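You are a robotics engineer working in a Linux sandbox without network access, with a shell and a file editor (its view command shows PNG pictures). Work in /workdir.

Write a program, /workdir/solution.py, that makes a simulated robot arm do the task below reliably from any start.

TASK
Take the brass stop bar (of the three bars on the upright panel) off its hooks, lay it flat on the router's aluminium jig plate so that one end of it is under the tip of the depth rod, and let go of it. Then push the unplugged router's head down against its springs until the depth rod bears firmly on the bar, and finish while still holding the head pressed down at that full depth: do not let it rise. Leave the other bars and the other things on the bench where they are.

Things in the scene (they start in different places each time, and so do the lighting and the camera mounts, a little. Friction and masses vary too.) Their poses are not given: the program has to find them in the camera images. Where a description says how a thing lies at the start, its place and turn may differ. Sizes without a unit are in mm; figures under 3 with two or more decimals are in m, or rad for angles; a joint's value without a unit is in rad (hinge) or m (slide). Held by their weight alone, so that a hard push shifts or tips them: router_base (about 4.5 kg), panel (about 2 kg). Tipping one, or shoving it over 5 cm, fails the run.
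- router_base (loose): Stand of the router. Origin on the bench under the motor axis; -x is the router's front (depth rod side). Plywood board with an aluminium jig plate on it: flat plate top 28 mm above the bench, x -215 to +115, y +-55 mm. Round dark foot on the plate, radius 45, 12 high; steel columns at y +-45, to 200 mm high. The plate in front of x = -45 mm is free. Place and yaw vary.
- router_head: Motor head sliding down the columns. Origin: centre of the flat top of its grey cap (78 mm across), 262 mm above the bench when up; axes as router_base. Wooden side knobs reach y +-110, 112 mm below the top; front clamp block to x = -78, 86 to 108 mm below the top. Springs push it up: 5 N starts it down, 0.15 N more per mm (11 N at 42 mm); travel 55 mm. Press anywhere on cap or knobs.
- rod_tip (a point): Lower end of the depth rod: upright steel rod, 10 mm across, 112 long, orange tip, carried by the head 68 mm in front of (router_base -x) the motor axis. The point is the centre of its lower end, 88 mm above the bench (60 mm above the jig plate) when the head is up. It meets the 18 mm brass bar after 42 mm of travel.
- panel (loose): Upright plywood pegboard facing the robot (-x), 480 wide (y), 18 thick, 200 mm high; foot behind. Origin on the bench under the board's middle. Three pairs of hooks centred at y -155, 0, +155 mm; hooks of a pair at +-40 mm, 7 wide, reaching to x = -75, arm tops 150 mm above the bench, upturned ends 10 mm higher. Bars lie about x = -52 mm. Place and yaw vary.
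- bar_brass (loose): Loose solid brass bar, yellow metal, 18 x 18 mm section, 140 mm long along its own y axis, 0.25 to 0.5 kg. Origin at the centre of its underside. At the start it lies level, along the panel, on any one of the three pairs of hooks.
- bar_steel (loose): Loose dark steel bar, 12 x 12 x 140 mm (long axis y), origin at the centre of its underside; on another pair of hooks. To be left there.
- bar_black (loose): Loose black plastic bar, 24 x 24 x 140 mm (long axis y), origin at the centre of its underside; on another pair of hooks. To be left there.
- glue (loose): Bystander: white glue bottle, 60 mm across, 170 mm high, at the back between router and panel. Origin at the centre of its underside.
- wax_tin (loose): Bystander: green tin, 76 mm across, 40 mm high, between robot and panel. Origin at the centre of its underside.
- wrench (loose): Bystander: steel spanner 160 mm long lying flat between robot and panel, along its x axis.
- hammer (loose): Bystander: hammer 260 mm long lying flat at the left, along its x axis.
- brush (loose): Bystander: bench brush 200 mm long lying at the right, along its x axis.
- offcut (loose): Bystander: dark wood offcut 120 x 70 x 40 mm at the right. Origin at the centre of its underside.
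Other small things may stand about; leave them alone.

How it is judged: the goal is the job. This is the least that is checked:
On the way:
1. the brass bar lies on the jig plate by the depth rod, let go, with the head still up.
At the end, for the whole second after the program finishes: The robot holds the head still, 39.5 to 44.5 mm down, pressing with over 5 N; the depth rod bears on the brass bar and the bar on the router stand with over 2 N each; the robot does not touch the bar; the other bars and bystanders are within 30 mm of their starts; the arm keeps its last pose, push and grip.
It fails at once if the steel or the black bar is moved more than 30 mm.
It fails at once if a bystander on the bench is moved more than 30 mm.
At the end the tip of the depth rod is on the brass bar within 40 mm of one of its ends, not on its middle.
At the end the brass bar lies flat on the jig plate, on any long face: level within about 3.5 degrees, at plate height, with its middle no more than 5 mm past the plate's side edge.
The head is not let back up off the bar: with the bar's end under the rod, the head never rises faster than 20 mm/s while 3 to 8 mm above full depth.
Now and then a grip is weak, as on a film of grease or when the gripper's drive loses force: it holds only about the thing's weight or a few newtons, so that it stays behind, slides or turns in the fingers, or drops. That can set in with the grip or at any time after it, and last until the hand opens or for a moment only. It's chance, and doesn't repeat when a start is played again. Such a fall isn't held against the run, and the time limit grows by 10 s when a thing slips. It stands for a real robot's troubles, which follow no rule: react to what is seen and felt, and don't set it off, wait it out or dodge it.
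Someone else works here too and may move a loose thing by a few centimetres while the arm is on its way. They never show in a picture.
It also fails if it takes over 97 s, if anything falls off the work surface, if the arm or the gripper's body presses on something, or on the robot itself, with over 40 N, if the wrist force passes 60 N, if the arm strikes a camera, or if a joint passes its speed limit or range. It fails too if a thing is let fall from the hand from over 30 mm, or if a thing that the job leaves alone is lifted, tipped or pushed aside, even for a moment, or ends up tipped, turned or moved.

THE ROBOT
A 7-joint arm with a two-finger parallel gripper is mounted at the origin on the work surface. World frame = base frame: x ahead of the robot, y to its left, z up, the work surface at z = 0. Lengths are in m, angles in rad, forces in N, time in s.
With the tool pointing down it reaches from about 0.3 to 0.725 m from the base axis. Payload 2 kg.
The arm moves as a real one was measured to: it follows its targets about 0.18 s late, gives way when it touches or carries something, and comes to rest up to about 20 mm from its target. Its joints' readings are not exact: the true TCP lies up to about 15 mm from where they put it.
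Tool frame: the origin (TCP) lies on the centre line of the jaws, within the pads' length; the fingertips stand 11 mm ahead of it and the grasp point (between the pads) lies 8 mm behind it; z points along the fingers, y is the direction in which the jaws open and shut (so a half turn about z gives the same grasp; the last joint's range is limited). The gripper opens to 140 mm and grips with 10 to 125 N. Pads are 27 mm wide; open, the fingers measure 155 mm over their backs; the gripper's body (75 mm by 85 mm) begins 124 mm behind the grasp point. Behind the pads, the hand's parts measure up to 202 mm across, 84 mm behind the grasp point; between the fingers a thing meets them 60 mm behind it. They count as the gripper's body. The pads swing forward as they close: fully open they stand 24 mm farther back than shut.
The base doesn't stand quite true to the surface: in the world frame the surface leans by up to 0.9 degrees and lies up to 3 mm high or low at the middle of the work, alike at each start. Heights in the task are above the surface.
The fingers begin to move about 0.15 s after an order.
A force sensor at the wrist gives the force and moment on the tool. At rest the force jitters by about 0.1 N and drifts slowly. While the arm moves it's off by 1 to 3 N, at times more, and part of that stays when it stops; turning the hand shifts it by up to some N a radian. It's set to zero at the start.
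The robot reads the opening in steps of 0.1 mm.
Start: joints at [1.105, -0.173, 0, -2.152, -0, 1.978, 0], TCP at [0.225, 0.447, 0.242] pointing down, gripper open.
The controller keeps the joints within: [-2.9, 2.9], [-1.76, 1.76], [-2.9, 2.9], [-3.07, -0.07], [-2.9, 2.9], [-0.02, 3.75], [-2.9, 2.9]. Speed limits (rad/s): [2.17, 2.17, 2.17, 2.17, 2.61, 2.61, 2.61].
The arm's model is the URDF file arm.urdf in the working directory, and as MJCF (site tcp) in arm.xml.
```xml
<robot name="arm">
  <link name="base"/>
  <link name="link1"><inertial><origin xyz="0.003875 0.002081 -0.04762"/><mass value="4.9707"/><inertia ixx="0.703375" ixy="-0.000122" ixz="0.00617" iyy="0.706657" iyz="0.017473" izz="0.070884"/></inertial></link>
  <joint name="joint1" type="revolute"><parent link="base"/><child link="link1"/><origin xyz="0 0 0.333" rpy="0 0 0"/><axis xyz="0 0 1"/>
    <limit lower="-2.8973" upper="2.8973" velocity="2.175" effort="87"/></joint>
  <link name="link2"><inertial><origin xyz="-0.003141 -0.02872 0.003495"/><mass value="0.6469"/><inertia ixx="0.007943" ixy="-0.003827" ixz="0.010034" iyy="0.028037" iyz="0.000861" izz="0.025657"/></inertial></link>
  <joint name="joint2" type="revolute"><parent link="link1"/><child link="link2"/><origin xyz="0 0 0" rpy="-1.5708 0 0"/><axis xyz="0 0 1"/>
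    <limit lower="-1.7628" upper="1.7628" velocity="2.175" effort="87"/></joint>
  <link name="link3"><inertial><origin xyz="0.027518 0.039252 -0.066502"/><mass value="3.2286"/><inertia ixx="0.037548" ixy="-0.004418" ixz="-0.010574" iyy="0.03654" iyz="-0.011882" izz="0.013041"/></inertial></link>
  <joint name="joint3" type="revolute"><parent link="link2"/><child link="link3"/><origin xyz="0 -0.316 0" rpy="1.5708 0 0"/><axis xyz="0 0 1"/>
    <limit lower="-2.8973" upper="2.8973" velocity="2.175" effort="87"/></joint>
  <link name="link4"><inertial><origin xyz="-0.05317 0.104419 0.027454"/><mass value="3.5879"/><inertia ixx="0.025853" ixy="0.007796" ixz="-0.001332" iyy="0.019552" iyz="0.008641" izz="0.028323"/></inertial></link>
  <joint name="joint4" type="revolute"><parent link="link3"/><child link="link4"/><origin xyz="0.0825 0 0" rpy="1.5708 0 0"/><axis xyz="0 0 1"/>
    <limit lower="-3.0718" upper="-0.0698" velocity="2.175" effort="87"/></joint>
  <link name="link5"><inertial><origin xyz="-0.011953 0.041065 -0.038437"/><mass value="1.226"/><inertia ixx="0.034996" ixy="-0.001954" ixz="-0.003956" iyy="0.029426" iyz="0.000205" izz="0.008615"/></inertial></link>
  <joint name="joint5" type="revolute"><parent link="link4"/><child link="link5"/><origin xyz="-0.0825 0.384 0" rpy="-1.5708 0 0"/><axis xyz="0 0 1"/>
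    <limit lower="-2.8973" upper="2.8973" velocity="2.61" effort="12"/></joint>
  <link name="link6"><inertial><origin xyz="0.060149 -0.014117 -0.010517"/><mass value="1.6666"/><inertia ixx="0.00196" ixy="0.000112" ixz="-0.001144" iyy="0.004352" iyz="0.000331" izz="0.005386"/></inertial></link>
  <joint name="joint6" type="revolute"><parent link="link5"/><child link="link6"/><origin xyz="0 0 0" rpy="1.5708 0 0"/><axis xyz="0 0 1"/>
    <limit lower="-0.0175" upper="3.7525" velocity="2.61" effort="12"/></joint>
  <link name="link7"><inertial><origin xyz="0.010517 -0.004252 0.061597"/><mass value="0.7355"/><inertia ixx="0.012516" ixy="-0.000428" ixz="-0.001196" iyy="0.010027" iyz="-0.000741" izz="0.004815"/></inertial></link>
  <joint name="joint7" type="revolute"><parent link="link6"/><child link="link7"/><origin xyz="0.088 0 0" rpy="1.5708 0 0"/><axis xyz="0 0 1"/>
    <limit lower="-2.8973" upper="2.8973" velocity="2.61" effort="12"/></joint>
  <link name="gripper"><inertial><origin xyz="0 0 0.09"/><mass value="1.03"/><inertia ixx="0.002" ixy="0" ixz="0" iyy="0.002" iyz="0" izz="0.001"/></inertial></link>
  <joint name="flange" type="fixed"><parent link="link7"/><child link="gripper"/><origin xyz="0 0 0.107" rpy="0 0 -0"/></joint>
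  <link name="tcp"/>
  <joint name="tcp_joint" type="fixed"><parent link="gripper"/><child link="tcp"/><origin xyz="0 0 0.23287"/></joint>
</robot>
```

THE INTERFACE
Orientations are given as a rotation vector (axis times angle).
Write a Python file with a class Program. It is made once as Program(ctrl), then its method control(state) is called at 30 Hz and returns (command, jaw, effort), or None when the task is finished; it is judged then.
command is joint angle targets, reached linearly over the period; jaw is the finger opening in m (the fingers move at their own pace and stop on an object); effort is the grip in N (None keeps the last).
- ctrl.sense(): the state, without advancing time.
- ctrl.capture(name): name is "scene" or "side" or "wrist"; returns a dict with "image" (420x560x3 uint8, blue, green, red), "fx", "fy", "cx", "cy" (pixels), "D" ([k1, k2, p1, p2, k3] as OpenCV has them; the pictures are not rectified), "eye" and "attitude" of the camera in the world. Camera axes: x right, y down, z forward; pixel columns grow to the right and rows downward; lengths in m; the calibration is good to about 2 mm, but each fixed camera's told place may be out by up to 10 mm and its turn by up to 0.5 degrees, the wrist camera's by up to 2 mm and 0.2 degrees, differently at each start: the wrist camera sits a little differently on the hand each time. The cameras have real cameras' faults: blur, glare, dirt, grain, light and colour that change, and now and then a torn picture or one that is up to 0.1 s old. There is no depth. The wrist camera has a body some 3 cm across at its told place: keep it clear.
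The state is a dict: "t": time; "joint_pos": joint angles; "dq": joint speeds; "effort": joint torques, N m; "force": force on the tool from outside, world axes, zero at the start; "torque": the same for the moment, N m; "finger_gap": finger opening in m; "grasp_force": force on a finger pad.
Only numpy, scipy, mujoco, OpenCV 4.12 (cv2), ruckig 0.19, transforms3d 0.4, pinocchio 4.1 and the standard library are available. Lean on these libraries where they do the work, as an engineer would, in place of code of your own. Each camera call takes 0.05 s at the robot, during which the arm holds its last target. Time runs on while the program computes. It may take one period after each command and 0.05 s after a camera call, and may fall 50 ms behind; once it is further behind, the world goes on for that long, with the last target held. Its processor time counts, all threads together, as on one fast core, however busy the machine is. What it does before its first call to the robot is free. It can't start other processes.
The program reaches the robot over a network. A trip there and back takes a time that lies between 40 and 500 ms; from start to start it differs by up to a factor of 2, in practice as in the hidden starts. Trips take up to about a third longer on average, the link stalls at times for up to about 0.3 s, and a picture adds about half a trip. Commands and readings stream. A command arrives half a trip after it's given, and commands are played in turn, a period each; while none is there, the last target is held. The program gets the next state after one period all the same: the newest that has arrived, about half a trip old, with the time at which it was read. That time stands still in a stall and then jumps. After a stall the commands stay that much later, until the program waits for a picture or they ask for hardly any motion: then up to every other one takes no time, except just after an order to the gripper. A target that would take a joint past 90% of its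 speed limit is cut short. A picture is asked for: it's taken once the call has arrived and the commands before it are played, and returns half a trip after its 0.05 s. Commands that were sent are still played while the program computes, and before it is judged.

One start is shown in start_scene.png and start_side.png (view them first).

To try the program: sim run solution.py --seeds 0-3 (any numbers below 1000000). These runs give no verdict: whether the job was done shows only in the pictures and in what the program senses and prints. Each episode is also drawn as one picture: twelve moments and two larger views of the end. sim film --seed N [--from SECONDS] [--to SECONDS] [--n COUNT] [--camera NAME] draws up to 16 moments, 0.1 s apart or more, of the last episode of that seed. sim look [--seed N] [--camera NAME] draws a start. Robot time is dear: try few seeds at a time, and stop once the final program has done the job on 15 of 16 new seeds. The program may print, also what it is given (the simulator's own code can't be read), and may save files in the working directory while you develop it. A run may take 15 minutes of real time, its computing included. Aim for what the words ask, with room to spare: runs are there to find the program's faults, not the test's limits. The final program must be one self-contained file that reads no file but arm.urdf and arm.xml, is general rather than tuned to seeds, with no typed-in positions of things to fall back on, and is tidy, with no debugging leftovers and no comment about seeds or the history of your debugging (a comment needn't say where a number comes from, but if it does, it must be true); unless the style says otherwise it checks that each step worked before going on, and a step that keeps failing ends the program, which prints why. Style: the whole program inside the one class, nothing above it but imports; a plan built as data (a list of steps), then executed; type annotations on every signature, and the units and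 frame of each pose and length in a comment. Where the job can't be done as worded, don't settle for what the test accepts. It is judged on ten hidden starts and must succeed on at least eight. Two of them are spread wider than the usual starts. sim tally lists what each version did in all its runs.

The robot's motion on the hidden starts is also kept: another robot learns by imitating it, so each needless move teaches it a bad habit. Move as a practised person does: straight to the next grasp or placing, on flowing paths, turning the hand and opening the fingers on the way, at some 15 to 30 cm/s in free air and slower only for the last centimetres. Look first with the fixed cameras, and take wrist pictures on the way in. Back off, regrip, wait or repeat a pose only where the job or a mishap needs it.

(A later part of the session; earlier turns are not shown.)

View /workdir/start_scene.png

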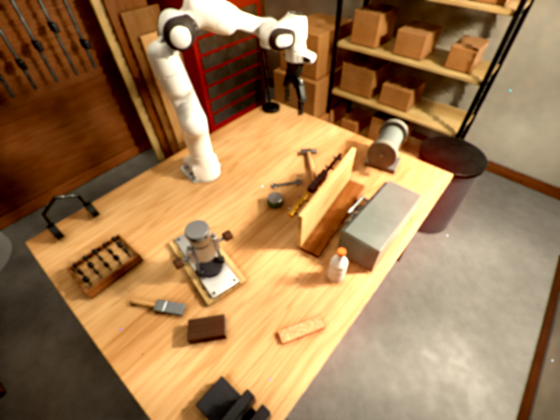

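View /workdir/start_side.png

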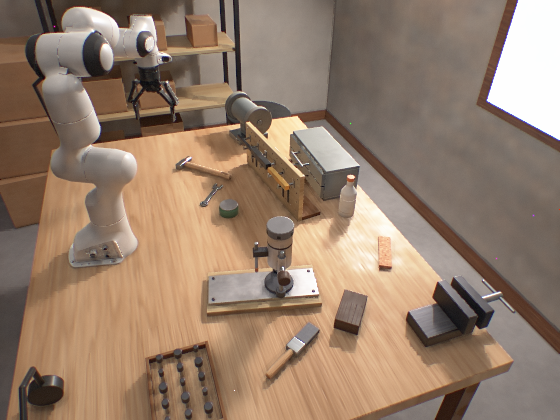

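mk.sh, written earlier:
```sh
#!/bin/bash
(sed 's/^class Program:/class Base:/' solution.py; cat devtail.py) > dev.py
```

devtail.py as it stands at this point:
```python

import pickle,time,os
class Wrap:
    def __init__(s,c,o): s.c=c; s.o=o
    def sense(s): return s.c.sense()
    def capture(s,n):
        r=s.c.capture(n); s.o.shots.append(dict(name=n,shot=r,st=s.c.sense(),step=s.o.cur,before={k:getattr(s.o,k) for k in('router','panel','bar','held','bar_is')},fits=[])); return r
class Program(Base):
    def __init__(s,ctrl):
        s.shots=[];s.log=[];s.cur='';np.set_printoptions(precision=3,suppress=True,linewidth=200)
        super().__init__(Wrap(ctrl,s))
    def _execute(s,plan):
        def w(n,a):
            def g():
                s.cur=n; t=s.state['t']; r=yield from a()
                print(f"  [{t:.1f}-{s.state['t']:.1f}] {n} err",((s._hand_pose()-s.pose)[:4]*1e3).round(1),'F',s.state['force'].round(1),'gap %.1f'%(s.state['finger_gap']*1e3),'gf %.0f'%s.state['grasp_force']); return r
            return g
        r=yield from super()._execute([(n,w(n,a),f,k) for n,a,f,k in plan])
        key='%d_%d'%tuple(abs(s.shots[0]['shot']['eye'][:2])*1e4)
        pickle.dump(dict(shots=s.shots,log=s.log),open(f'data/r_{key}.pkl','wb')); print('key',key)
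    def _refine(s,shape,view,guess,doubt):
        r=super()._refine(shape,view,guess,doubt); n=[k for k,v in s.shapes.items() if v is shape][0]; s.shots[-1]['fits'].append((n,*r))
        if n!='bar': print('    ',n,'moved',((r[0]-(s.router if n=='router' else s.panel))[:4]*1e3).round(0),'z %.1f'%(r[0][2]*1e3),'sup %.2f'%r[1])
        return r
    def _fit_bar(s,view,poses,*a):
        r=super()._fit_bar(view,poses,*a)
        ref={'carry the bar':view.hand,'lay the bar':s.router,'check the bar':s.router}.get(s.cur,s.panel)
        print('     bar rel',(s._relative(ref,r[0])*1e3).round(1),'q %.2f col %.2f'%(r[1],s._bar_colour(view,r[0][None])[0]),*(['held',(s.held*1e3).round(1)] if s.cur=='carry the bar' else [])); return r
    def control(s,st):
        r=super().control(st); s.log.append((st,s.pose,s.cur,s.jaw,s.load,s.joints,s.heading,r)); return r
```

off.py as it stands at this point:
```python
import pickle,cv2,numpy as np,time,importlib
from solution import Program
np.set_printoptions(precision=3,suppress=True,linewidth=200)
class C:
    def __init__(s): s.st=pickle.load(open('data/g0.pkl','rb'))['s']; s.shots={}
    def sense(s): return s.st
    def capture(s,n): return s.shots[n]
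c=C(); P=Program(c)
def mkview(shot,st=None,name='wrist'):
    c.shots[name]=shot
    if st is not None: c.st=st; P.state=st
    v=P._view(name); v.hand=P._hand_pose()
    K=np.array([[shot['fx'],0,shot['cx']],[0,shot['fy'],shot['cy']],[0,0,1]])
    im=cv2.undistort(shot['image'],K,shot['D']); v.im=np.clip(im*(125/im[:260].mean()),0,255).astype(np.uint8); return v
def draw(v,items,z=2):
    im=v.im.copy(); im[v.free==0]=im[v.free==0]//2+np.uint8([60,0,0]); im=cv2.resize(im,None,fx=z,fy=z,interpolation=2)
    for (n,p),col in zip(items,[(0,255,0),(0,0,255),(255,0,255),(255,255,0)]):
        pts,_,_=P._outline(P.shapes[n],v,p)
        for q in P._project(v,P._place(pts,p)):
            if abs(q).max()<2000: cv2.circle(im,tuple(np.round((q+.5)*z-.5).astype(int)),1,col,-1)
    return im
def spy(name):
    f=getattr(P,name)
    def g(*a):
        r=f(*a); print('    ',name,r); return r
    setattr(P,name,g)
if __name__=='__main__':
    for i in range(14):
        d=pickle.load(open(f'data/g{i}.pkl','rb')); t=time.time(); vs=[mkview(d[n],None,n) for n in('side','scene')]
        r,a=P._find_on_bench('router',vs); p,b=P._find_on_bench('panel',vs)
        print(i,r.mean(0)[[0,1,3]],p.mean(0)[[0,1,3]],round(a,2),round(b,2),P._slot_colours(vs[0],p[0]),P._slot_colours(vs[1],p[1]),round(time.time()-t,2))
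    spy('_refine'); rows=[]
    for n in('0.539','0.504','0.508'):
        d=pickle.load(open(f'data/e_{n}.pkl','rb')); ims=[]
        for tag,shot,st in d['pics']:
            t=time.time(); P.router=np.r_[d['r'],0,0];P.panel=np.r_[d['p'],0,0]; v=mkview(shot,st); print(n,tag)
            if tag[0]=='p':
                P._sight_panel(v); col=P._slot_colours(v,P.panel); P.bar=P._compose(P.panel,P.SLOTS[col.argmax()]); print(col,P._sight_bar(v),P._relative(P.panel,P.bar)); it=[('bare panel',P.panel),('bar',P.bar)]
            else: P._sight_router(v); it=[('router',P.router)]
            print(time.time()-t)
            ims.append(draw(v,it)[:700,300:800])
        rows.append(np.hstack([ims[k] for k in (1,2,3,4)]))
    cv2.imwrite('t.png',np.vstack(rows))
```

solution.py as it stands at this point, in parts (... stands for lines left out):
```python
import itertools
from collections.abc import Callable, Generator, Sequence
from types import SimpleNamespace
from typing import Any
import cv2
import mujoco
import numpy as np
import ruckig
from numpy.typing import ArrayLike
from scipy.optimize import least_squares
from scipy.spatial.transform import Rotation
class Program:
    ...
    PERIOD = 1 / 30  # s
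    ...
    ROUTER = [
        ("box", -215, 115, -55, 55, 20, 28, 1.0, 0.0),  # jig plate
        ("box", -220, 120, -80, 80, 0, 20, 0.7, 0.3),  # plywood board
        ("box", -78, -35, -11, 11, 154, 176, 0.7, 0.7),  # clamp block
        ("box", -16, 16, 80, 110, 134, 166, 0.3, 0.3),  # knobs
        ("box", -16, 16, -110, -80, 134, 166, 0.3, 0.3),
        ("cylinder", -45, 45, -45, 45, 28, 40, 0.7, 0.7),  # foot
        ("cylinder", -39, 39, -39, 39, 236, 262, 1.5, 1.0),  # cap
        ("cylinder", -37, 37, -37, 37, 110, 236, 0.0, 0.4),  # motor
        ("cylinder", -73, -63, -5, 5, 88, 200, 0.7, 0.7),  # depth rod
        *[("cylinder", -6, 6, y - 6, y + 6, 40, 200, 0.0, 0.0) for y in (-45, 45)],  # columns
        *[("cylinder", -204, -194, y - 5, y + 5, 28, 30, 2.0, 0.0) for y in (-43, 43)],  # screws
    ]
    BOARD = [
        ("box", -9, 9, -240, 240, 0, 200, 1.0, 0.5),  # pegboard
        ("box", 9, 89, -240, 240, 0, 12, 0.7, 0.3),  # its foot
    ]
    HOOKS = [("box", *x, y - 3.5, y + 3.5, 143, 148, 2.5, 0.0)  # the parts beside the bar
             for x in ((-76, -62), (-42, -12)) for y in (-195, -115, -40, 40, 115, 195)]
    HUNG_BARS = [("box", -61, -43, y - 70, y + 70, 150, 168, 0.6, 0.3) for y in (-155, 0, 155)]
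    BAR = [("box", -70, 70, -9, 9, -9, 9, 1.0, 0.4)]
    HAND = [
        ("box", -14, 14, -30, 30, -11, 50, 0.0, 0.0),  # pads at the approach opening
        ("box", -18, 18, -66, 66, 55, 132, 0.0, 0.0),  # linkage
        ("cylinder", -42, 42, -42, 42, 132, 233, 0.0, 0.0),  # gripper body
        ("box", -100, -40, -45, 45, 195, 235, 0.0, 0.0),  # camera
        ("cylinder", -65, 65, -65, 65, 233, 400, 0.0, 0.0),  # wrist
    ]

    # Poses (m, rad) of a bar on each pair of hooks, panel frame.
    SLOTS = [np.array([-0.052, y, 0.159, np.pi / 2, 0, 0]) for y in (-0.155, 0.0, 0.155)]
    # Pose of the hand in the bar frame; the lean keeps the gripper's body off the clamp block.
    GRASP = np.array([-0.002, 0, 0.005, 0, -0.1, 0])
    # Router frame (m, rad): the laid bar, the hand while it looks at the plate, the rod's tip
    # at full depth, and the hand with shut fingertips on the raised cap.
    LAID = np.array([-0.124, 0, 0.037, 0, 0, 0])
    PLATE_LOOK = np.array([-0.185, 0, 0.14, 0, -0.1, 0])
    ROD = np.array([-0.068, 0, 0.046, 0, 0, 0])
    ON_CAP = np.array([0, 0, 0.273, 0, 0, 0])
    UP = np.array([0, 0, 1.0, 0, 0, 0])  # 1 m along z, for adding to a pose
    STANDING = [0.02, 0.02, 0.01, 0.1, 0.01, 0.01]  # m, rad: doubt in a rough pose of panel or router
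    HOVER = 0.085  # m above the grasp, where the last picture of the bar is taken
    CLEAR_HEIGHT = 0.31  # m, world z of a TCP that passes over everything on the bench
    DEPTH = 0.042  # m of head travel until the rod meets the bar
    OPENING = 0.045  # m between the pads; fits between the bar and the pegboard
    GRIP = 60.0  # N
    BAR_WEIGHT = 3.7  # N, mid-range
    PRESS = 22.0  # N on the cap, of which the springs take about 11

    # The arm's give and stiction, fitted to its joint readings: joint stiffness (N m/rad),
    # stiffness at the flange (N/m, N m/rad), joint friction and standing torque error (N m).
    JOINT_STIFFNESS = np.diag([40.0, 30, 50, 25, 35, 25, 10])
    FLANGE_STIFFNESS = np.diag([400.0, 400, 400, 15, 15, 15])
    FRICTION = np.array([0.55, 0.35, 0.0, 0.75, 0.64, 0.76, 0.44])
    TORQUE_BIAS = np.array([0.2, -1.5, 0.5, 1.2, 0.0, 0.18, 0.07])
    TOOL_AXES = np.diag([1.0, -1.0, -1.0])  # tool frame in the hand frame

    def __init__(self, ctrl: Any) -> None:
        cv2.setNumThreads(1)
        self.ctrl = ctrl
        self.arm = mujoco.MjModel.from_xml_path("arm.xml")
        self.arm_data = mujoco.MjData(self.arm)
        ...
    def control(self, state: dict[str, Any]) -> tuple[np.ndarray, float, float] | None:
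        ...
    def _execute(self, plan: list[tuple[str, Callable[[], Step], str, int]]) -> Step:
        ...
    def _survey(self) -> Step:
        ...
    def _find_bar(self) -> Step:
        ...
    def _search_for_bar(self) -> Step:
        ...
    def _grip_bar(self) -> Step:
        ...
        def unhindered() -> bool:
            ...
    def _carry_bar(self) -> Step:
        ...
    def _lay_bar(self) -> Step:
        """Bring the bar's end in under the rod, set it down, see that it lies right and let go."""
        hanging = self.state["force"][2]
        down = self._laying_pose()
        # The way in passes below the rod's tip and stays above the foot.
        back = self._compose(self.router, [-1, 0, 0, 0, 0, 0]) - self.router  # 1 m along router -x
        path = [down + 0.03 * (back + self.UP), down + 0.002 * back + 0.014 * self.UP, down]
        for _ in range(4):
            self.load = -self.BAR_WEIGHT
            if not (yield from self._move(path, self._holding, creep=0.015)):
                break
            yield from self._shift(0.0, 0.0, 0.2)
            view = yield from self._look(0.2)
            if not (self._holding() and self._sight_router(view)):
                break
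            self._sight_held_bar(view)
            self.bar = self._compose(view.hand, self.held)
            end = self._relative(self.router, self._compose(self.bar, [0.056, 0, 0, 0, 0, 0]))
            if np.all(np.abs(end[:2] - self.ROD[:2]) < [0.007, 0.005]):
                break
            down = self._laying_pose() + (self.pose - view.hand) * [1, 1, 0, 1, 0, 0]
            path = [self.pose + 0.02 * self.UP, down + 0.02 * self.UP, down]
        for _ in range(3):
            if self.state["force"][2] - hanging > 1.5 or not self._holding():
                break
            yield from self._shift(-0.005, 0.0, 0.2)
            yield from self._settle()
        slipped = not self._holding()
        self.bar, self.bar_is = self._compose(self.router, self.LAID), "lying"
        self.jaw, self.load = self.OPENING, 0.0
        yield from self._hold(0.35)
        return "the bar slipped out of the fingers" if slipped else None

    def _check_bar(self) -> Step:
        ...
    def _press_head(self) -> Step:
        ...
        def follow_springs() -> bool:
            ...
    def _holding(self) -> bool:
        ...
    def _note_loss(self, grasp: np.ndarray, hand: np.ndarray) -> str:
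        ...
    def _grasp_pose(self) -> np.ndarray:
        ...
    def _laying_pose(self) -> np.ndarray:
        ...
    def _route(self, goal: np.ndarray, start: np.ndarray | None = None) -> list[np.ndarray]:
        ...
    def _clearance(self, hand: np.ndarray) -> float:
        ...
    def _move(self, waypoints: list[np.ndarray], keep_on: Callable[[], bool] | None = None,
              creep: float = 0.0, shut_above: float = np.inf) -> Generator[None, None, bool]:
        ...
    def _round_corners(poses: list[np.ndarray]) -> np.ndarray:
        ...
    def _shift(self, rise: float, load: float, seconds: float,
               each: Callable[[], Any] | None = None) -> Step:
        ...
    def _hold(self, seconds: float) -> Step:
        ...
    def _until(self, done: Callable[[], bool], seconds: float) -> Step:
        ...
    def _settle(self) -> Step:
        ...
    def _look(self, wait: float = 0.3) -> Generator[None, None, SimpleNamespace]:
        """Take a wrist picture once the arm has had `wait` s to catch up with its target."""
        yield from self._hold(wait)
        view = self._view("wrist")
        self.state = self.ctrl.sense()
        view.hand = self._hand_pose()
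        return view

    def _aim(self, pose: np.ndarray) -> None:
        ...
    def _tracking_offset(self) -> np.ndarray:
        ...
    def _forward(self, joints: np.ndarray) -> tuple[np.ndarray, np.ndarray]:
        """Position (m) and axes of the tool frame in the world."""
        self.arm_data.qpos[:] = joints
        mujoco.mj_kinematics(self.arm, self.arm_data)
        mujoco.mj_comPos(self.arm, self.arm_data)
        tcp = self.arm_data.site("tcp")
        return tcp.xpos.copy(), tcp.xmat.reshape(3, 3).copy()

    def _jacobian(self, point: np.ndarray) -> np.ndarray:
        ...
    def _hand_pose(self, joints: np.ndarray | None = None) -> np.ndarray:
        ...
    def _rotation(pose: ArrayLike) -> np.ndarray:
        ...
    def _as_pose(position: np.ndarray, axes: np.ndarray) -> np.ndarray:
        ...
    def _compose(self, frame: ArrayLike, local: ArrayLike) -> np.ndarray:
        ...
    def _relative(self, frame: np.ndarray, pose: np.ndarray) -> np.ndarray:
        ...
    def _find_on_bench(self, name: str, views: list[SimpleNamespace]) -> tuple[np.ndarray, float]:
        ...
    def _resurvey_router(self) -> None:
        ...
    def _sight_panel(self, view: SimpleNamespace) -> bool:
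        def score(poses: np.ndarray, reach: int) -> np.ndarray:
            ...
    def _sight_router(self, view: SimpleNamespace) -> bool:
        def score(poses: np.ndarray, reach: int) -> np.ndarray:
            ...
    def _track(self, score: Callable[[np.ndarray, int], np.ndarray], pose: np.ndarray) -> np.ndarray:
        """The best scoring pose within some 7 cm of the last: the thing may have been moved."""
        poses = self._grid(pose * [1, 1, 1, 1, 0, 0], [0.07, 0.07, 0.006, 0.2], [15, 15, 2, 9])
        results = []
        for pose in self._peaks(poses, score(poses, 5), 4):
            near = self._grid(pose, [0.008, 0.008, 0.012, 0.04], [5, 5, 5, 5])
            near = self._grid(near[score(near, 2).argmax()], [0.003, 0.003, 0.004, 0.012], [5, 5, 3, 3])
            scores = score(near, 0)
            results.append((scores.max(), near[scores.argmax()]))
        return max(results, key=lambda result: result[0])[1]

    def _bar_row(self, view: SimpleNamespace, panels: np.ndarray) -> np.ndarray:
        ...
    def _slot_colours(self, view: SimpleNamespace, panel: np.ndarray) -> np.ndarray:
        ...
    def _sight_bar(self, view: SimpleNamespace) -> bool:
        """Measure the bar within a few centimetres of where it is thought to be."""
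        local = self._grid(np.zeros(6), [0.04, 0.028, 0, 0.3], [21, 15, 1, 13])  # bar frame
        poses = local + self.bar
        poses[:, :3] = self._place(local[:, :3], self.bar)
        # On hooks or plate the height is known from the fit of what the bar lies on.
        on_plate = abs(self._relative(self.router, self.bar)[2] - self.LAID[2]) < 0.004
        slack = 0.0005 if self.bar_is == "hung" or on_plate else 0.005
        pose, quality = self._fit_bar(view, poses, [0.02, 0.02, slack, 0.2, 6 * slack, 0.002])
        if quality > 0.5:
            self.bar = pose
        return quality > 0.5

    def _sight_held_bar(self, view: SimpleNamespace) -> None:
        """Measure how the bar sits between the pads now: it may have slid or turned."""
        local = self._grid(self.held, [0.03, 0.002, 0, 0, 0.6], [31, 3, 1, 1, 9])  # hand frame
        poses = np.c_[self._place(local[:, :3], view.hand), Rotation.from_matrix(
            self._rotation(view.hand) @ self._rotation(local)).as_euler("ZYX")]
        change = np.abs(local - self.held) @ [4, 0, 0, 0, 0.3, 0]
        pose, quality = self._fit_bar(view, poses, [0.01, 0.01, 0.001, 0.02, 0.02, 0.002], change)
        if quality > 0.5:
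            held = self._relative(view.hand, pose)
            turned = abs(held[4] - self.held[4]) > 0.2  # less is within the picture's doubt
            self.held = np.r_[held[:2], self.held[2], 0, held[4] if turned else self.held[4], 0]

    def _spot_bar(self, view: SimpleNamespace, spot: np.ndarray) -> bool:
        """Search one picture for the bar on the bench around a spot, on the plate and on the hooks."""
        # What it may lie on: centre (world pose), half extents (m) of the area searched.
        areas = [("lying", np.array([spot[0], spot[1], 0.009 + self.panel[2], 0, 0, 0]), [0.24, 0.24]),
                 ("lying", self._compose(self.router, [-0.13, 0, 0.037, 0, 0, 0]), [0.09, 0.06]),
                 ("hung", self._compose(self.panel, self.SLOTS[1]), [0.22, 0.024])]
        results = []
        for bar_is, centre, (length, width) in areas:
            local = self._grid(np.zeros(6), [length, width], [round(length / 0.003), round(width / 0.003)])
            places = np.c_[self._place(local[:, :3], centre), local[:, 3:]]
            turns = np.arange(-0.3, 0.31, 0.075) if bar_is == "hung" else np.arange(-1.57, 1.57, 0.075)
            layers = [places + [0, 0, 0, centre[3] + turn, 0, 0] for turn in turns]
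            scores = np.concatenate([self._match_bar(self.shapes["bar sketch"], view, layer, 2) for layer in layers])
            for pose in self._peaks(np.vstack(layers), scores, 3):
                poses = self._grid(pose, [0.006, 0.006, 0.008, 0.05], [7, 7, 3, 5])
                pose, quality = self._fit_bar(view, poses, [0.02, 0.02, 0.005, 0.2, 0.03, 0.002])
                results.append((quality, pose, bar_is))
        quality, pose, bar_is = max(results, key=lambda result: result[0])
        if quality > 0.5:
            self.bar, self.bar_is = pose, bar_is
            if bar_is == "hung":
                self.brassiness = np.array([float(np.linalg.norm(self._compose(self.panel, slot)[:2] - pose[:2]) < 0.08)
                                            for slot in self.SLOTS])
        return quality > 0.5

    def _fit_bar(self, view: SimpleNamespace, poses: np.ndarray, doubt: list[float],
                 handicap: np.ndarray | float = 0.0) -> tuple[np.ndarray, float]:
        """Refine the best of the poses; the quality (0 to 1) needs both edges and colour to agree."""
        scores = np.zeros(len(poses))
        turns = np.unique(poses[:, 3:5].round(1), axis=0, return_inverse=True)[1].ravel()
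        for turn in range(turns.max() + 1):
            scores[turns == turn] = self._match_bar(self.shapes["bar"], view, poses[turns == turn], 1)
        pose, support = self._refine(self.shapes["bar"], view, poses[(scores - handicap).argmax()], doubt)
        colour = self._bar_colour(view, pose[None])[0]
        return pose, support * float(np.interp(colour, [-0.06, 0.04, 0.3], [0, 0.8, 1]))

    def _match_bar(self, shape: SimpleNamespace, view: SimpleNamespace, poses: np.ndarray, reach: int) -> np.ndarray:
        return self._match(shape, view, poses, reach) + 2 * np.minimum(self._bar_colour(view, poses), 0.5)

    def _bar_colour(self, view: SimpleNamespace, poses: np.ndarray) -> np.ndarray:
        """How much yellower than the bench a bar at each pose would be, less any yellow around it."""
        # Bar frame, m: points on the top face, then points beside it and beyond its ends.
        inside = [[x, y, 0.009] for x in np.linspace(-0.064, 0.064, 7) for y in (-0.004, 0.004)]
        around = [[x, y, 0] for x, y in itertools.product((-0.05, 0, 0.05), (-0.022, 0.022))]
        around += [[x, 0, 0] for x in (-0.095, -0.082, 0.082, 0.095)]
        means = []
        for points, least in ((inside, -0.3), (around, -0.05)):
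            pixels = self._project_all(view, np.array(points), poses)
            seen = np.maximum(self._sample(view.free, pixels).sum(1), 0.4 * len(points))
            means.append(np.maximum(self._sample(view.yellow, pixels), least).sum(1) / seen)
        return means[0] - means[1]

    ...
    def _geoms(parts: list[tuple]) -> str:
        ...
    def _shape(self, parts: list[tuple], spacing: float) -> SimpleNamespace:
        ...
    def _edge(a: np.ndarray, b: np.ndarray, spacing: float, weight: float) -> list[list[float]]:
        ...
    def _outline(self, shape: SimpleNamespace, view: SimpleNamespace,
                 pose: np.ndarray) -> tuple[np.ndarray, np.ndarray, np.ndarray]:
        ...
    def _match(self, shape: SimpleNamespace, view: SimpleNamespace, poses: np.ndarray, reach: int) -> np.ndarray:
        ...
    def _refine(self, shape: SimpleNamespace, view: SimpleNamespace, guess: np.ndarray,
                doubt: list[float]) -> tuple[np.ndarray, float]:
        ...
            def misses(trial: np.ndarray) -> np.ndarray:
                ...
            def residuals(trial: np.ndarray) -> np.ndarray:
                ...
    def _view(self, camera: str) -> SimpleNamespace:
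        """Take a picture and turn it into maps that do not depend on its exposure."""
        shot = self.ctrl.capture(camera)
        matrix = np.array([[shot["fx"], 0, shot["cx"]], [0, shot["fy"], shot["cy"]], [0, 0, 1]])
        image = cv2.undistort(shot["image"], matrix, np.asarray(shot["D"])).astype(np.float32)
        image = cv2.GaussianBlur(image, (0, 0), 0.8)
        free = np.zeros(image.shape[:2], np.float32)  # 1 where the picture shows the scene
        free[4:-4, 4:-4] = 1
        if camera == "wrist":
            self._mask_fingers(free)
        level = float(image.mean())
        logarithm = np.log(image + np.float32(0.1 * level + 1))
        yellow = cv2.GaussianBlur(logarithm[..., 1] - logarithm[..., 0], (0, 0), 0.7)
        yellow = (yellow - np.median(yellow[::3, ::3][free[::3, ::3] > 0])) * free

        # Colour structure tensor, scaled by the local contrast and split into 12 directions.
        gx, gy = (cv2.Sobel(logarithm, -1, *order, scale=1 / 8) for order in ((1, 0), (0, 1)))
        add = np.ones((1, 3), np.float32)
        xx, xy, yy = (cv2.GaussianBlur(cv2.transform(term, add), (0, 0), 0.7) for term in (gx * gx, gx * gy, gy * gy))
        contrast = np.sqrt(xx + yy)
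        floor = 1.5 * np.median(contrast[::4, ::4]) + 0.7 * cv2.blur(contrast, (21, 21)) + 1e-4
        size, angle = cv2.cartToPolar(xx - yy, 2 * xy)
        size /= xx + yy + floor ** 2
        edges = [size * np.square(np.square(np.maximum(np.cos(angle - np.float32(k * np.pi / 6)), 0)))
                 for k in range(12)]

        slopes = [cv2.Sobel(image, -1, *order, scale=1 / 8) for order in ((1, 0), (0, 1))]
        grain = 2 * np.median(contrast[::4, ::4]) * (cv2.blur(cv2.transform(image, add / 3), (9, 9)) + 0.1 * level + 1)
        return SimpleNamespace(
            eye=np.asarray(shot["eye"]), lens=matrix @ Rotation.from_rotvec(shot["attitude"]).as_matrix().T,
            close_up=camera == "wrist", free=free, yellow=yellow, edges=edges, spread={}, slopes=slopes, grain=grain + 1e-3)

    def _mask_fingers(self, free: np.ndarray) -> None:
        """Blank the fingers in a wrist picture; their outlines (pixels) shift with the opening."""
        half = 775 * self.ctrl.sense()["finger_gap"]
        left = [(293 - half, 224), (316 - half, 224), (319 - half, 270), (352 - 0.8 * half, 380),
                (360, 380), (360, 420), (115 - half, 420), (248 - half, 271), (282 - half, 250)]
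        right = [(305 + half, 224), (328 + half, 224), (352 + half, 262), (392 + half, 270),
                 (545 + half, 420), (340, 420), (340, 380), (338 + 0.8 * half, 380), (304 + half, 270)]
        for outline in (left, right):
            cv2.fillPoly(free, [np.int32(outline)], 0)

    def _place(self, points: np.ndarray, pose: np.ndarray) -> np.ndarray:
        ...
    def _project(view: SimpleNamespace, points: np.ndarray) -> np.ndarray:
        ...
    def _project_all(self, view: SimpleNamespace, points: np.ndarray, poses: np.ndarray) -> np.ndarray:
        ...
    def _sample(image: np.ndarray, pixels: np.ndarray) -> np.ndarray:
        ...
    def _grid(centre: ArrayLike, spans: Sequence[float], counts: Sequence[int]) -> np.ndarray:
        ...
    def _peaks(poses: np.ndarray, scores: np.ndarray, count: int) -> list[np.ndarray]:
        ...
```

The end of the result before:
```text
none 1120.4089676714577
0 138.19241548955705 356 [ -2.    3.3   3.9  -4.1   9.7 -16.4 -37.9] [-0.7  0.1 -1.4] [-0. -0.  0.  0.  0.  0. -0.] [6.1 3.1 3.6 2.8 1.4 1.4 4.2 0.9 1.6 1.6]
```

```bash
cd /workdir; python - <<'E'
exec(open('ed.py').read())
rep("143, 148, 2.5","143, 150, 2.5")
rep('"box", 9, 89,','"box", 9, 90,')
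rep("-9, 9, -9, 9, 1.0, 0.4)","-9, 9, -9, 9, 1.0, 0.8)")
rep("GRASP = np.array([-0.002, 0, 0.005,","GRASP = np.array([-0.002, 0, 0.004,")
rep("LAID = np.array([-0.124","LAID = np.array([-0.125")
rep("[0.056, 0, 0, 0, 0, 0]","[0.057, 0, 0, 0, 0, 0]")
rep("STANDING = [0.02, 0.02, 0.01, 0.1, 0.01, 0.01]","STANDING = [0.02, 0.02, 0.002, 0.1, 0.004, 0.004]")
rep("    TOOL_AXES =","""    # True less read joint angles (rad), fitted so that wrist and fixed pictures agree.
    JOINT_ZEROS = np.array([-0.002, 0.0033, 0.0039, -0.0041, 0.0097, -0.0164, -0.0379])
    TOOL_AXES =""")
rep('''        """Position (m) and axes of the tool frame in the world."""
        self.arm_data.qpos[:] = joints
''','''        """Position (m) and axes of the tool frame in the world, for joint angles as read."""
        self.arm_data.qpos[:] = joints + self.JOINT_ZEROS
''')
rep('''        if camera == "wrist":
            self._mask_fingers(free)
''','''        eye, axes = np.asarray(shot["eye"]), Rotation.from_rotvec(shot["attitude"]).as_matrix()
        if camera == "wrist":
            self.state = self.ctrl.sense()
            self._mask_fingers(free)
            # Its told place comes from the joint readings, so it shares their error.
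            told_tcp, told_axes = self._forward(self.state["joint_pos"] - self.JOINT_ZEROS)
            tcp, tool_axes = self._forward(self.state["joint_pos"])
            correction = tool_axes @ told_axes.T
            eye, axes = tcp + correction @ (eye - told_tcp), correction @ axes
''')
rep('''            eye=np.asarray(shot["eye"]), lens=matrix @ Rotation.from_rotvec(shot["attitude"]).as_matrix().T,
            close_up=camera == "wrist", free=free,''','''            eye=eye, lens=matrix @ axes.T, hand=self._hand_pose(), close_up=camera == "wrist",
            free=free,''')
rep('775 * self.ctrl.sense()["finger_gap"]','775 * self.state["finger_gap"]')
rep('''        view = self._view("wrist")
        self.state = self.ctrl.sense()
        view.hand = self._hand_pose()
        return view
''','''        return self._view("wrist")
''')
rep("self._grid(pose * [1, 1, 1, 1, 0, 0], [0.07, 0.07, 0.006, 0.2], [15, 15, 2, 9])","self._grid(pose * [1, 1, 0, 1, 0, 0], [0.07, 0.07, 0, 0.2], [15, 15, 1, 9])")
rep("[0.008, 0.008, 0.012, 0.04], [5, 5, 5, 5]","[0.009, 0.009, 0, 0.04], [7, 7, 1, 7]")
rep("[0.003, 0.003, 0.004, 0.012], [5, 5, 3, 3]","[0.003, 0.003, 0.003, 0.012], [5, 5, 3, 3]")
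between("        # On hooks or plate the height","        if quality > 0.5","        pose, quality = self._fit_bar(view, poses, self.RESTING)\n")
rep("    STANDING = [0.02, 0.02, 0.002, 0.1, 0.004, 0.004]  # m, rad: doubt in a rough pose of panel or router","""    # Doubt (m, rad) in a rough pose of the panel or router, and of a bar resting on something.
    STANDING = [0.02, 0.02, 0.002, 0.1, 0.004, 0.004]
    RESTING = [0.02, 0.02, 0.0003, 0.2, 0.003, 0.002]""")
rep("(around, -0.05)","(around, -0.15)")
between("    def _spot_bar","    def _fit_bar",'''    def _spot_bar(self, view: SimpleNamespace, spot: np.ndarray) -> bool:
        """Search one picture for the bar on the bench around a spot, on the plate and on the hooks."""
        # The plywood is yellowish too, and no bar on the bench is seen where it is.
        plywood = np.zeros_like(view.free)
        for pose, part in ((self.router, self.ROUTER[1]), (self.panel, self.BOARD[0])):
            corners = np.array(list(itertools.product(*np.reshape(part[1:7], (3, 2)) / 1e3)))
            cv2.fillConvexPoly(plywood, cv2.convexHull(np.int32(self._project(view, self._place(corners, pose)))), 1)
        # Each area: how a bar there is, its centre, half extents (m) and the turns (rad) tried.
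        any_turn = np.arange(-1.57, 1.57, 0.075)
        areas = [("lying", np.r_[spot[:2], 0.009, 0, 0, 0], 0.24, 0.24, any_turn),
                 ("lying", self._compose(self.router, self.LAID), 0.09, 0.054, any_turn),
                 ("hung", self._compose(self.panel, self.SLOTS[1]), 0.21, 0.024, np.arange(-0.3, 0.31, 0.075))]
        results = []
        for bar_is, centre, length, width, turns in areas:
            places = self._grid(np.zeros(6), [length, width], [round(length / 0.003), round(width / 0.003)])
            places[:, :3] = self._place(places[:, :3], centre)
            pixels = self._project(view, places[:, :3])
            hidden = self._sample(plywood, pixels) * (centre[2] < 0.02)
            places = places[self._sample(view.free, pixels) - hidden > 0.5]
            if len(places) == 0:
                continue
            layers = [places + [0, 0, 0, centre[3] + turn, 0, 0] for turn in turns]
            scores = np.concatenate([self._match_bar(self.shapes["bar sketch"], view, layer, 2) for layer in layers])
            for pose in self._peaks(np.vstack(layers), scores, 3):
                poses = self._grid(pose, [0.006, 0.006, 0, 0.05], [7, 7, 1, 5])
                pose, quality = self._fit_bar(view, poses, self.RESTING)
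                rank = quality + self._match_bar(self.shapes["bar"], view, pose[None], 1)[0]
                if quality > 0.5:
                    results.append((rank, pose, bar_is))
        if not results:
            return False
        _, self.bar, self.bar_is = max(results, key=lambda result: result[0])
        if self.bar_is == "hung":
            along = self._relative(self.panel, self.bar)[1]
            self.brassiness = np.array([float(abs(slot[1] - along) < 0.078) for slot in self.SLOTS])
        return True

''')
save()
s=open('devtail.py').read()
s=s.replace("        r=super().control(st);","        r=s.inject(super().control(st));")
s+='''    def inject(s,r):
        if not os.path.exists('inject.txt') or r is None: return r
        if not hasattr(s,'inj'):
            s.inj=eval(open('inject.txt').read()); s.n=0
        if not s.shots: return r
        step,tick=s.inj.get('%d'%(s.shots[0]['shot']['eye'][0]*1e4),('',0))
        if s.cur==step or s.n>0:
            s.n+=1
            if s.n==tick: print('INJECT at',s.pose)
            if tick<=s.n<tick+7: return r[0],.024,r[2]
        return r
'''
open('devtail.py','w').write(s)
E
sed -i 's/; v.hand=P._hand_pose()//' off.py
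echo "{'1845':('carry the bar',45),'1760':('carry the bar',30),'1494':('carry the bar',20),'1543':('carry the bar',62)}" > inject.txt; ./mk.sh; sim run dev.py --seeds 10-13
```

```text
seed 10: ran (61.65 s, 3.61 s of it while the program computed)
  peaks (forces smoothed over 0.04 s; joint_speed as a share of its limit): {'wrist_N': 23.65, 'joint_speed': 0.78}
  printed:
      [0.0-0.0] survey err [0. 0. 0. 0.] F [0. 0. 0.] gap 139.9 gf 0
         bare panel moved [ -1. -11.  -4.  -8.] z -3.7 sup 0.89
         bar rel [ -52.7  159.4  159.  1585.2    0.2    0.1] q 0.82 col 0.17
      [0.0-3.8] find the bar err [ 0.8  0.2 -0.5 -1.7] F [-0.  -0.   0.2] gap 45.0 gf 0
      [3.8-6.4] grip the bar err [ 1.2  2.  -0.4 -0.5] F [ 0.9 -0.  -1.7] gap 14.8 gf 62
    INJECT at [ 0.487  0.097  0.224  0.449 -0.1    0.   ]
      [6.4-8.9] carry the bar err [ 21.9  40.5  41.7 215.6] F [-1.   0.4  0.5] gap 0.0 gf 0
    8.9 s, carry the bar: the bar slipped out of the fingers
         bar rel [-133.  -160.9   12.6  701.5   -0.4   -0.2] q 0.92 col 0.22
         bar rel [-133.  -160.9   12.6  702.    -0.4   -0.3] q 0.92 col 0.22
         bar rel [-157.9 -181.9   12.5  699.8   -0.4   -0.2] q 0.67 col 0.13
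         bar rel [-101.3 -312.1   40.6 -631.6   -0.2    0.4] q 0.44 col 0.02
         bar rel [-133.7 -288.6   40.5 -625.8   -0.2    0.3] q 0.44 col 0.02
         bar rel [-170.9 -262.9   40.5 -583.3   -0.2    0.3] q 0.32 col -0.00
         bar rel [ -30.4   31.7  159.  1575.6   -0.2   -0.4] q 0.37 col 0.07
         bar rel [ -30.4   31.7  159.  1575.9   -0.2   -0.4] q 0.33 col 0.07
         bar rel [ -30.5   64.5  159.  1575.3   -0.2   -0.4] q 0.30 col 0.08
         bar rel [-131.  -159.2   12.5  698.1   -0.2   -0. ] q 0.94 col 0.24
      [8.9-14.2] find the bar err [-0.6 -0.1 -1.8 -1.4] F [ 0.  -0.2  0. ] gap 45.0 gf 0
      [14.2-16.6] grip the bar err [ 2.1  1.   2.1 -0.9] F [ 2.  -0.4 -1.9] gap 14.4 gf 62
         router moved [ -0. -17.  -3.  -2.] z -3.0 sup 0.74
         bar rel [ -1.1  -1.5  -5.5  -0.7 307.1  -0. ] q 0.67 col 0.30 held [ -2.1   0.   -5.8   0.  304.   -0. ]
      [16.6-20.2] carry the bar err [ 1.1 -0.7  0.3  0.2] F [ 0.3  0.1 -3.7] gap 14.4 gf 61
         router moved [-0.  0.  0. -0.] z -2.6 sup 0.83
         bar rel [-117.9    1.9   49.3   -9.7  -16.1    3.3] q 0.65 col 0.39
         router moved [ 0. -0.  0.  1.] z -2.6 sup 0.89
         bar rel [-124.7   -0.1   49.3   -9.2  -16.3    2. ] q 0.64 col 0.39
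      [20.2-24.9] lay the bar err [ 8.  -1.8 11.6  0.9] F [-1.3  0.6  3.9] gap 14.4 gf 62
         router moved [-0.  1. -0.  3.] z -2.6 sup 0.83
         bar rel [-147.9    0.7   37.     0.2    0.     0.2] q 0.85 col 0.36
      [24.9-27.6] check the bar err [ 2.9 -1.8 -2.  -0.5] F [ 0.3 -0.2  0.4] gap 0.0 gf 0
    27.6 s, check the bar: the rod is not over the bar's end: [80. -1.] mm from its middle
         bar rel [-189.9 -338.3   38.  -596.5    1.    -5.6] q 0.95 col 0.38
      [27.6-30.2] find the bar err [ 2.   1.9 -0.4  2.1] F [ 0.5  0.1 -0.1] gap 45.0 gf 0
      [30.2-32.6] grip the bar err [ 1.6 -1.4  3.4  0.2] F [ 1.  -0.4 -1.3] gap 14.6 gf 62
         router moved [ 1. -1. -1. -0.] z -3.3 sup 0.84
         bar rel [ -0.8  -1.1  -7.3  -1.  109.    0. ] q 0.73 col 0.32 held [ -0.9   0.   -7.4  -0.  108.    0. ]
      [32.6-34.5] carry the bar err [0.8 0.6 2.6 1.3] F [ 0.3 -0.2 -3.4] gap 14.6 gf 61
         router moved [-1.  0.  0. -3.] z -2.9 sup 0.89
         bar rel [-120.     1.5   44.9   -0.3  -11.1    3. ] q 0.78 col 0.40
      [34.5-37.4] lay the bar err [ 4.9 -0.3  8.1  1.2] F [-0.5  0.2  2.6] gap 15.6 gf 45
         router moved [0. 0. 0. 3.] z -2.6 sup 0.85
         bar rel [-147.9    1.7   37.     1.9   -0.     0.2] q 0.84 col 0.35
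      [37.4-40.0] check the bar err [ 3.4 -1.9 -0.5 -0.5] F [0.3 0.  0.1] gap 0.0 gf 0
    40.0 s, check the bar: the rod is not over the bar's end: [80. -2.] mm from its middle
         bar rel [-187.2 -338.3   38.  -594.4    0.8   -5.9] q 0.94 col 0.40
      [40.0-42.7] find the bar err [ 2.1  1.8 -0.4  2.1] F [ 0.4 -0.2  0.2] gap 45.0 gf 0
      [42.7-45.1] grip the bar err [ 1.5 -1.1  3.5  0.2] F [ 1.1 -0.  -1.3] gap 14.6 gf 62
      [45.1-46.1] carry the bar err [ 47.9 -24.8 -22.9   2.3] F [ 1.3 -0.9  0.3] gap 0.0 gf 0
    46.1 s, carry the bar: the bar slipped out of the fingers
         bar rel [-188.9 -338.8   37.9 -588.8    0.8   -5.6] q 0.97 col 0.37
      [46.1-47.6] find the bar err [ 1.6 -0.2  0.8  0.4] F [0.5 0.3 0.1] gap 45.0 gf 0
      [47.6-50.1] grip the bar err [ 3.2 -1.6  3.5  0.1] F [ 1.   0.1 -1.5] gap 14.6 gf 62
         router moved [-0. -0. -0. -2.] z -3.1 sup 0.81
         bar rel [ -5.4  -1.4  -7.1   3.2 107.4   0.5] q 0.75 col 0.32 held [ -2.4  -0.   -7.3  -0.  107.    0. ]
      [50.1-51.9] carry the bar err [ 1.9 -0.4  1.1  0.3] F [ 0.2 -0.1 -3.7] gap 14.6 gf 61
         router moved [-0.  0.  0. -1.] z -3.0 sup 0.93
         bar rel [-119.2    1.6   43.8    3.7  -10.7    2.7] q 0.64 col 0.39
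      [51.9-54.8] lay the bar err [ 4.1 -0.1  6.7  1.2] F [-0.7  0.8  2.3] gap 14.6 gf 62
         router moved [1. 0. 0. 3.] z -2.7 sup 0.85
         bar rel [-121.3    1.9   37.    11.5   -0.1    0.1] q 0.93 col 0.29
      [54.8-57.5] check the bar err [ 3.4 -1.9 -0.5 -0.5] F [0.5 0.2 0.2] gap 0.0 gf 0
    Done: holding the head 43 mm down with 24 N.
      [57.5-60.2] press the head err [ 2.4 -1.1  3.2  0.4] F [ 0.1  0.2 23.9] gap 0.0 gf 12
    key 1845_12201
seed 11: ran (53.58 s, 1.82 s of it while the program computed)
  peaks (forces smoothed over 0.04 s; joint_speed as a share of its limit): {'wrist_N': 7.75, 'joint_speed': 0.83}
  printed:
      [0.0-0.0] survey err [0. 0. 0. 0.] F [0. 0. 0.] gap 139.9 gf 0
         bare panel moved [-2. -3. -1. 29.] z -1.3 sup 0.82
         bar rel [ -52.6   -2.3  159.  1576.4   -0.1    0. ] q 0.86 col 0.24
      [0.0-4.0] find the bar err [-0.1 -1.   0.9 -1.1] F [-0.1 -0.2  0.1] gap 45.0 gf 0
      [4.0-6.3] grip the bar err [ 0.8  0.9  1.8 -0.9] F [-2.1 -1.1  3.8] gap 15.2 gf 46
    INJECT at [ 0.406  0.059  0.227  0.453 -0.1   -0.002]
      [6.3-8.3] carry the bar err [ 30.6  44.3  42.4 250.3] F [-0.4 -0.3  0.7] gap 0.0 gf 0
    8.3 s, carry the bar: the bar slipped out of the fingers
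         bar rel [-168.8 -181.6   11.   696.     2.9    2.3] q 0.58 col 0.22
         bar rel [-146.4 -162.9   10.9  697.6    2.9    2.3] q 0.57 col 0.20
         bar rel [-205.7 -212.8   11.1  702.2    2.9    2.3] q 0.52 col 0.14
         bar rel [  49.7 -419.1   38.2  -56.2    3.7   -0.3] q 0.29 col 0.05
         bar rel [  16.2 -416.6   38.3  -72.     3.7   -0.4] q 0.41 col 0.03
         bar rel [  76.  -420.5   38.1  -56.1    3.7   -0.3] q 0.28 col 0.04
         bar rel [ -45.6 -191.9  159.  1691.9   -0.3    3.7] q 0.40 col 0.06
         bar rel [ -28.4   33.1  159.  1557.6    0.2    3.7] q 0.28 col 0.05
         bar rel [ -48.3 -169.6  159.  1695.    -0.3    3.7] q 0.35 col 0.06
         bar rel [-162.5 -175.7   10.9  697.3    2.9    2.5] q 0.86 col 0.20
      [8.3-13.6] find the bar err [35.9 13.7 46.1 -3.7] F [-0.8  0.1  0.2] gap 45.0 gf 0
      [13.6-20.8] grip the bar err [ 43.3  11.4 176.2 -21.7] F [-0.3  0.1  0.9] gap 45.0 gf 0
    20.8 s, grip the bar: the fingers did not close on the bar
         bar rel [-162.7 -175.8   10.9  697.     3.1    2.8] q 0.88 col 0.20
      [20.8-21.4] find the bar err [21.3  6.  29.  -1.4] F [-0.4 -0.   0.4] gap 45.0 gf 0
      [21.4-28.6] grip the bar err [ 34.5   8.6 165.4 -17.6] F [-1.3  0.3  0.8] gap 45.0 gf 0
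    28.6 s, grip the bar: the fingers did not close on the bar
         bar rel [-162.6 -175.7   10.9  697.     3.3    3.1] q 0.91 col 0.20
      [28.6-29.2] find the bar err [21.5  6.1 29.3 -1.7] F [-0.1  0.2  0.3] gap 45.0 gf 0
      [29.2-36.3] grip the bar err [ 10.6   0.9 203.4 -20.6] F [-1.7  0.   0.7] gap 45.0 gf 0
    36.3 s, grip the bar: the fingers did not close on the bar
         bar rel [-163.2 -175.7   10.9  703.3    3.2    3.4] q 0.87 col 0.20
      [36.3-37.0] find the bar err [18.3  5.3 26.8 -1.8] F [-0.2  0.4 -1.3] gap 45.0 gf 0
      [37.0-44.2] grip the bar err [ 43.5  13.  174.2 -13.1] F [-0.3  0.   0.7] gap 45.0 gf 0
    44.2 s, grip the bar: the fingers did not close on the bar
         bar rel [-162.7 -175.7   10.8  701.     3.3    3.7] q 0.88 col 0.20
      [44.2-44.9] find the bar err [22.2  8.  30.7  0.4] F [-0.5 -0.2 -0.1] gap 45.0 gf 0
      [44.9-52.1] grip the bar err [ 41.8  10.8 178.5 -21. ] F [-0.9  0.8  0.7] gap 45.0 gf 0
    52.1 s, grip the bar: the fingers did not close on the bar
    Giving up: 'grip the bar' failed 5 times.
    key 1760_12448
seed 12: ran (30.36 s, 1.85 s of it while the program computed)
  peaks (forces smoothed over 0.04 s; joint_speed as a share of its limit): {'wrist_N': 15.26, 'joint_speed': 0.76}
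  printed:
      [0.0-0.0] survey err [0. 0. 0. 0.] F [0. 0. 0.] gap 139.9 gf 0
         bare panel moved [ 8.  0. -0.  3.] z -0.3 sup 0.84
         bar rel [ -52.   155.4  159.  1572.4   -0.     0. ] q 0.94 col 0.36
      [0.0-3.3] find the bar err [ 0.3 -0.4 -0.3 -2.3] F [-0.1 -0.2  0.2] gap 45.0 gf 0
      [3.3-5.7] grip the bar err [-0.2  1.1  0.8  0. ] F [-0.2 -0.2 -1.5] gap 14.4 gf 62
    INJECT at [ 0.431  0.322  0.229  1.983 -0.1    0.001]
      [5.7-7.3] carry the bar err [  9.7  58.8   9.7 247.9] F [-0.4 -1.  -0. ] gap 0.0 gf 0
    7.3 s, carry the bar: the bar slipped out of the fingers
         bar rel [ -120.6   267.9     9.1 -1393.     -0.4     1.5] q 0.78 col 0.34
         bar rel [ -112.6   219.5     9.1 -1393.8    -0.3     1.5] q 0.68 col 0.18
         bar rel [-228.1   25.8    9.   210.3   -1.4   -0.2] q 0.57 col 0.15
         bar rel [ -27.5   15.2  159.  1537.1   -0.1   -1.5] q 0.40 col 0.12
         bar rel [ -33.9 -188.6  159.  1598.3    0.    -1.6] q 0.42 col 0.08
         bar rel [ -27.4  -47.7  159.  1598.1    0.    -1.5] q 0.43 col 0.09
         bar rel [ -120.4   269.2     9.1 -1386.7    -0.1     1.5] q 0.82 col 0.37
      [7.3-13.0] find the bar err [-0.8  1.9 -1.9  3.2] F [0.1 0.4 0. ] gap 45.0 gf 0
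      [13.0-15.7] grip the bar err [  3.2   4.  -26.5   1.6] F [0.5 0.  0.3] gap 45.0 gf 0
    15.7 s, grip the bar: the fingers met something on the way down
         bar rel [ -119.9   269.2     9.1 -1385.9     0.      1.5] q 0.85 col 0.36
      [15.7-16.3] find the bar err [2.7 3.9 2.1 1.5] F [-0.1  0.4  0.1] gap 45.0 gf 0
      [16.3-19.0] grip the bar err [  3.1   3.9 -28.    1.6] F [ 0.5  0.8 -0.1] gap 45.0 gf 0
    19.0 s, grip the bar: the fingers met something on the way down
         bar rel [ -119.3   269.9     9.1 -1390.      0.3     1.5] q 0.94 col 0.38
      [19.0-19.6] find the bar err [2.6 3.9 1.9 1.5] F [0.  0.3 0.2] gap 45.0 gf 0
      [19.6-22.2] grip the bar err [  2.7   3.8 -32.3   1.8] F [0.5 0.5 0.1] gap 45.0 gf 0
    22.2 s, grip the bar: the fingers met something on the way down
         bar rel [ -118.9   271.4     9.1 -1389.8     0.3     1.5] q 0.94 col 0.39
      [22.2-22.9] find the bar err [2.6 3.8 1.5 1.5] F [-0.   0.2  0.1] gap 45.0 gf 0
      [22.9-25.6] grip the bar err [  2.7   4.  -29.6   1.8] F [1.  0.2 1.1] gap 45.0 gf 0
    25.6 s, grip the bar: the fingers met something on the way down
         bar rel [ -118.3   271.4     9.1 -1387.1     0.3     1.6] q 0.87 col 0.38
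      [25.6-26.2] find the bar err [2.7 3.9 2.1 1.5] F [0.1 0.5 0.3] gap 45.0 gf 0
      [26.2-28.9] grip the bar err [  3.1   4.  -28.2   1.6] F [0.2 0.7 0.2] gap 45.0 gf 0
    28.9 s, grip the bar: the fingers met something on the way down
    Giving up: 'grip the bar' failed 5 times.
    key 1494_12212
seed 13: ran (32.74 s, 1.89 s of it while the program computed)
  peaks (forces smoothed over 0.04 s; joint_speed as a share of its limit): {'wrist_N': 10.31, 'joint_speed': 0.48}; upsets: ['router_base was moved 32 mm at 9.5 s']
  printed:
      [0.0-0.0] survey err [0. 0. 0. 0.] F [0. 0. 0.] gap 139.9 gf 0
         bare panel moved [-2.  3. -3. 16.] z -2.9 sup 0.91
         bar rel [ -52.4  152.3  159.  1560.     0.2    0.1] q 0.78 col 0.19
      [0.0-3.9] find the bar err [ 1.6  0.4  0.1 -0.3] F [ 0.1 -0.2 -0.1] gap 45.0 gf 0
      [3.9-6.2] grip the bar err [ 1.6  1.9  0.3 -0.5] F [-2.7  0.4  3.1] gap 15.2 gf 47
    INJECT at [ 0.483 -0.026  0.223  0.002 -0.1    0.   ]
      [6.2-9.3] carry the bar err [ 12.   34.3  69.6 102.7] F [-0.6  0.3  0.8] gap 0.0 gf 0
    9.3 s, carry the bar: the bar slipped out of the fingers
         bar rel [  67.9 -255.6   11.9  237.3   -0.4   -0.1] q 0.70 col 0.24
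         bar rel [  40.4 -262.3   11.9  237.3   -0.4   -0.1] q 0.57 col 0.18
         bar rel [  67.9 -255.6   11.9  237.    -0.4   -0.1] q 0.70 col 0.24
         bar rel [ 196.7 -384.7   40.    20.6   -0.4   -0.2] q 0.55 col 0.02
         bar rel [ 230.3 -383.9   40.    20.7   -0.4   -0.1] q 0.61 col 0.03
         bar rel [ 167.2 -385.4   40.    31.7   -0.4   -0.2] q 0.39 col -0.01
         bar rel [ -29.7 -171.6  159.  1564.7    0.    -0.4] q 0.37 col 0.06
         bar rel [ -29.  -119.4  159.  1556.1   -0.    -0.4] q 0.33 col 0.03
         bar rel [ -32.1 -183.6  159.  1635.1    0.    -0.4] q 0.28 col 0.08
         bar rel [  68.8 -256.2   11.9  235.9   -0.4   -0.1] q 0.74 col 0.23
      [9.3-14.3] find the bar err [ 1.1 -0.6  0.5  1.5] F [ 0.2 -0.   0.1] gap 45.0 gf 0
      [14.3-17.1] grip the bar err [  6.3   1.1 -30.1   3.9] F [0.5 0.  0.2] gap 45.0 gf 0
    17.1 s, grip the bar: the fingers met something on the way down
         bar rel [  69.  -256.2   11.9  238.3   -0.5   -0.2] q 0.74 col 0.23
      [17.1-17.8] find the bar err [6.3 1.1 3.9 2.5] F [ 0.8  0.1 -0. ] gap 45.0 gf 0
      [17.8-20.6] grip the bar err [  5.1   1.2 -39.2   4.3] F [ 1.3  0.2 -0.5] gap 45.0 gf 0
    20.6 s, grip the bar: the fingers met something on the way down
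         bar rel [  68.7 -256.2   11.9  236.9   -0.5   -0.2] q 0.75 col 0.23
      [20.6-21.3] find the bar err [6.3 1.  3.9 2.4] F [0.5 0.4 0.2] gap 45.0 gf 0
      [21.3-24.3] grip the bar err [  1.3   0.9 -56.3   4.4] F [ 0.9  0.8 -1. ] gap 45.0 gf 0
    24.3 s, grip the bar: the fingers met something on the way down
         bar rel [  68.7 -256.2   11.8  237.7   -0.5   -0.3] q 0.72 col 0.24
      [24.3-25.0] find the bar err [6.4 1.  3.9 2.3] F [ 0.4  0.6 -0.2] gap 45.0 gf 0
      [25.0-27.8] grip the bar err [  3.8   1.2 -46.8   4.5] F [ 0.8  0.3 -0.8] gap 45.0 gf 0
    27.8 s, grip the bar: the fingers met something on the way down
         bar rel [  68.7 -256.2   11.8  237.5   -0.5   -0.3] q 0.78 col 0.24
      [27.8-28.4] find the bar err [6.3 0.9 3.9 2.3] F [ 0.3  0.2 -0.2] gap 45.0 gf 0
      [28.4-31.2] grip the bar err [  6.6   0.8 -27.    3.5] F [ 0.8 -0.   0.3] gap 45.0 gf 0
    31.2 s, grip the bar: the fingers met something on the way down
    Giving up: 'grip the bar' failed 5 times.
    key 1543_12359
seed 10 drawn, picture: /workdir/pics/film_35_10.png
seed 11 drawn, picture: /workdir/pics/film_35_11.png
seed 12 drawn, picture: /workdir/pics/film_35_12.png
seed 13 drawn, picture: /workdir/pics/film_35_13.png
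4 run
```

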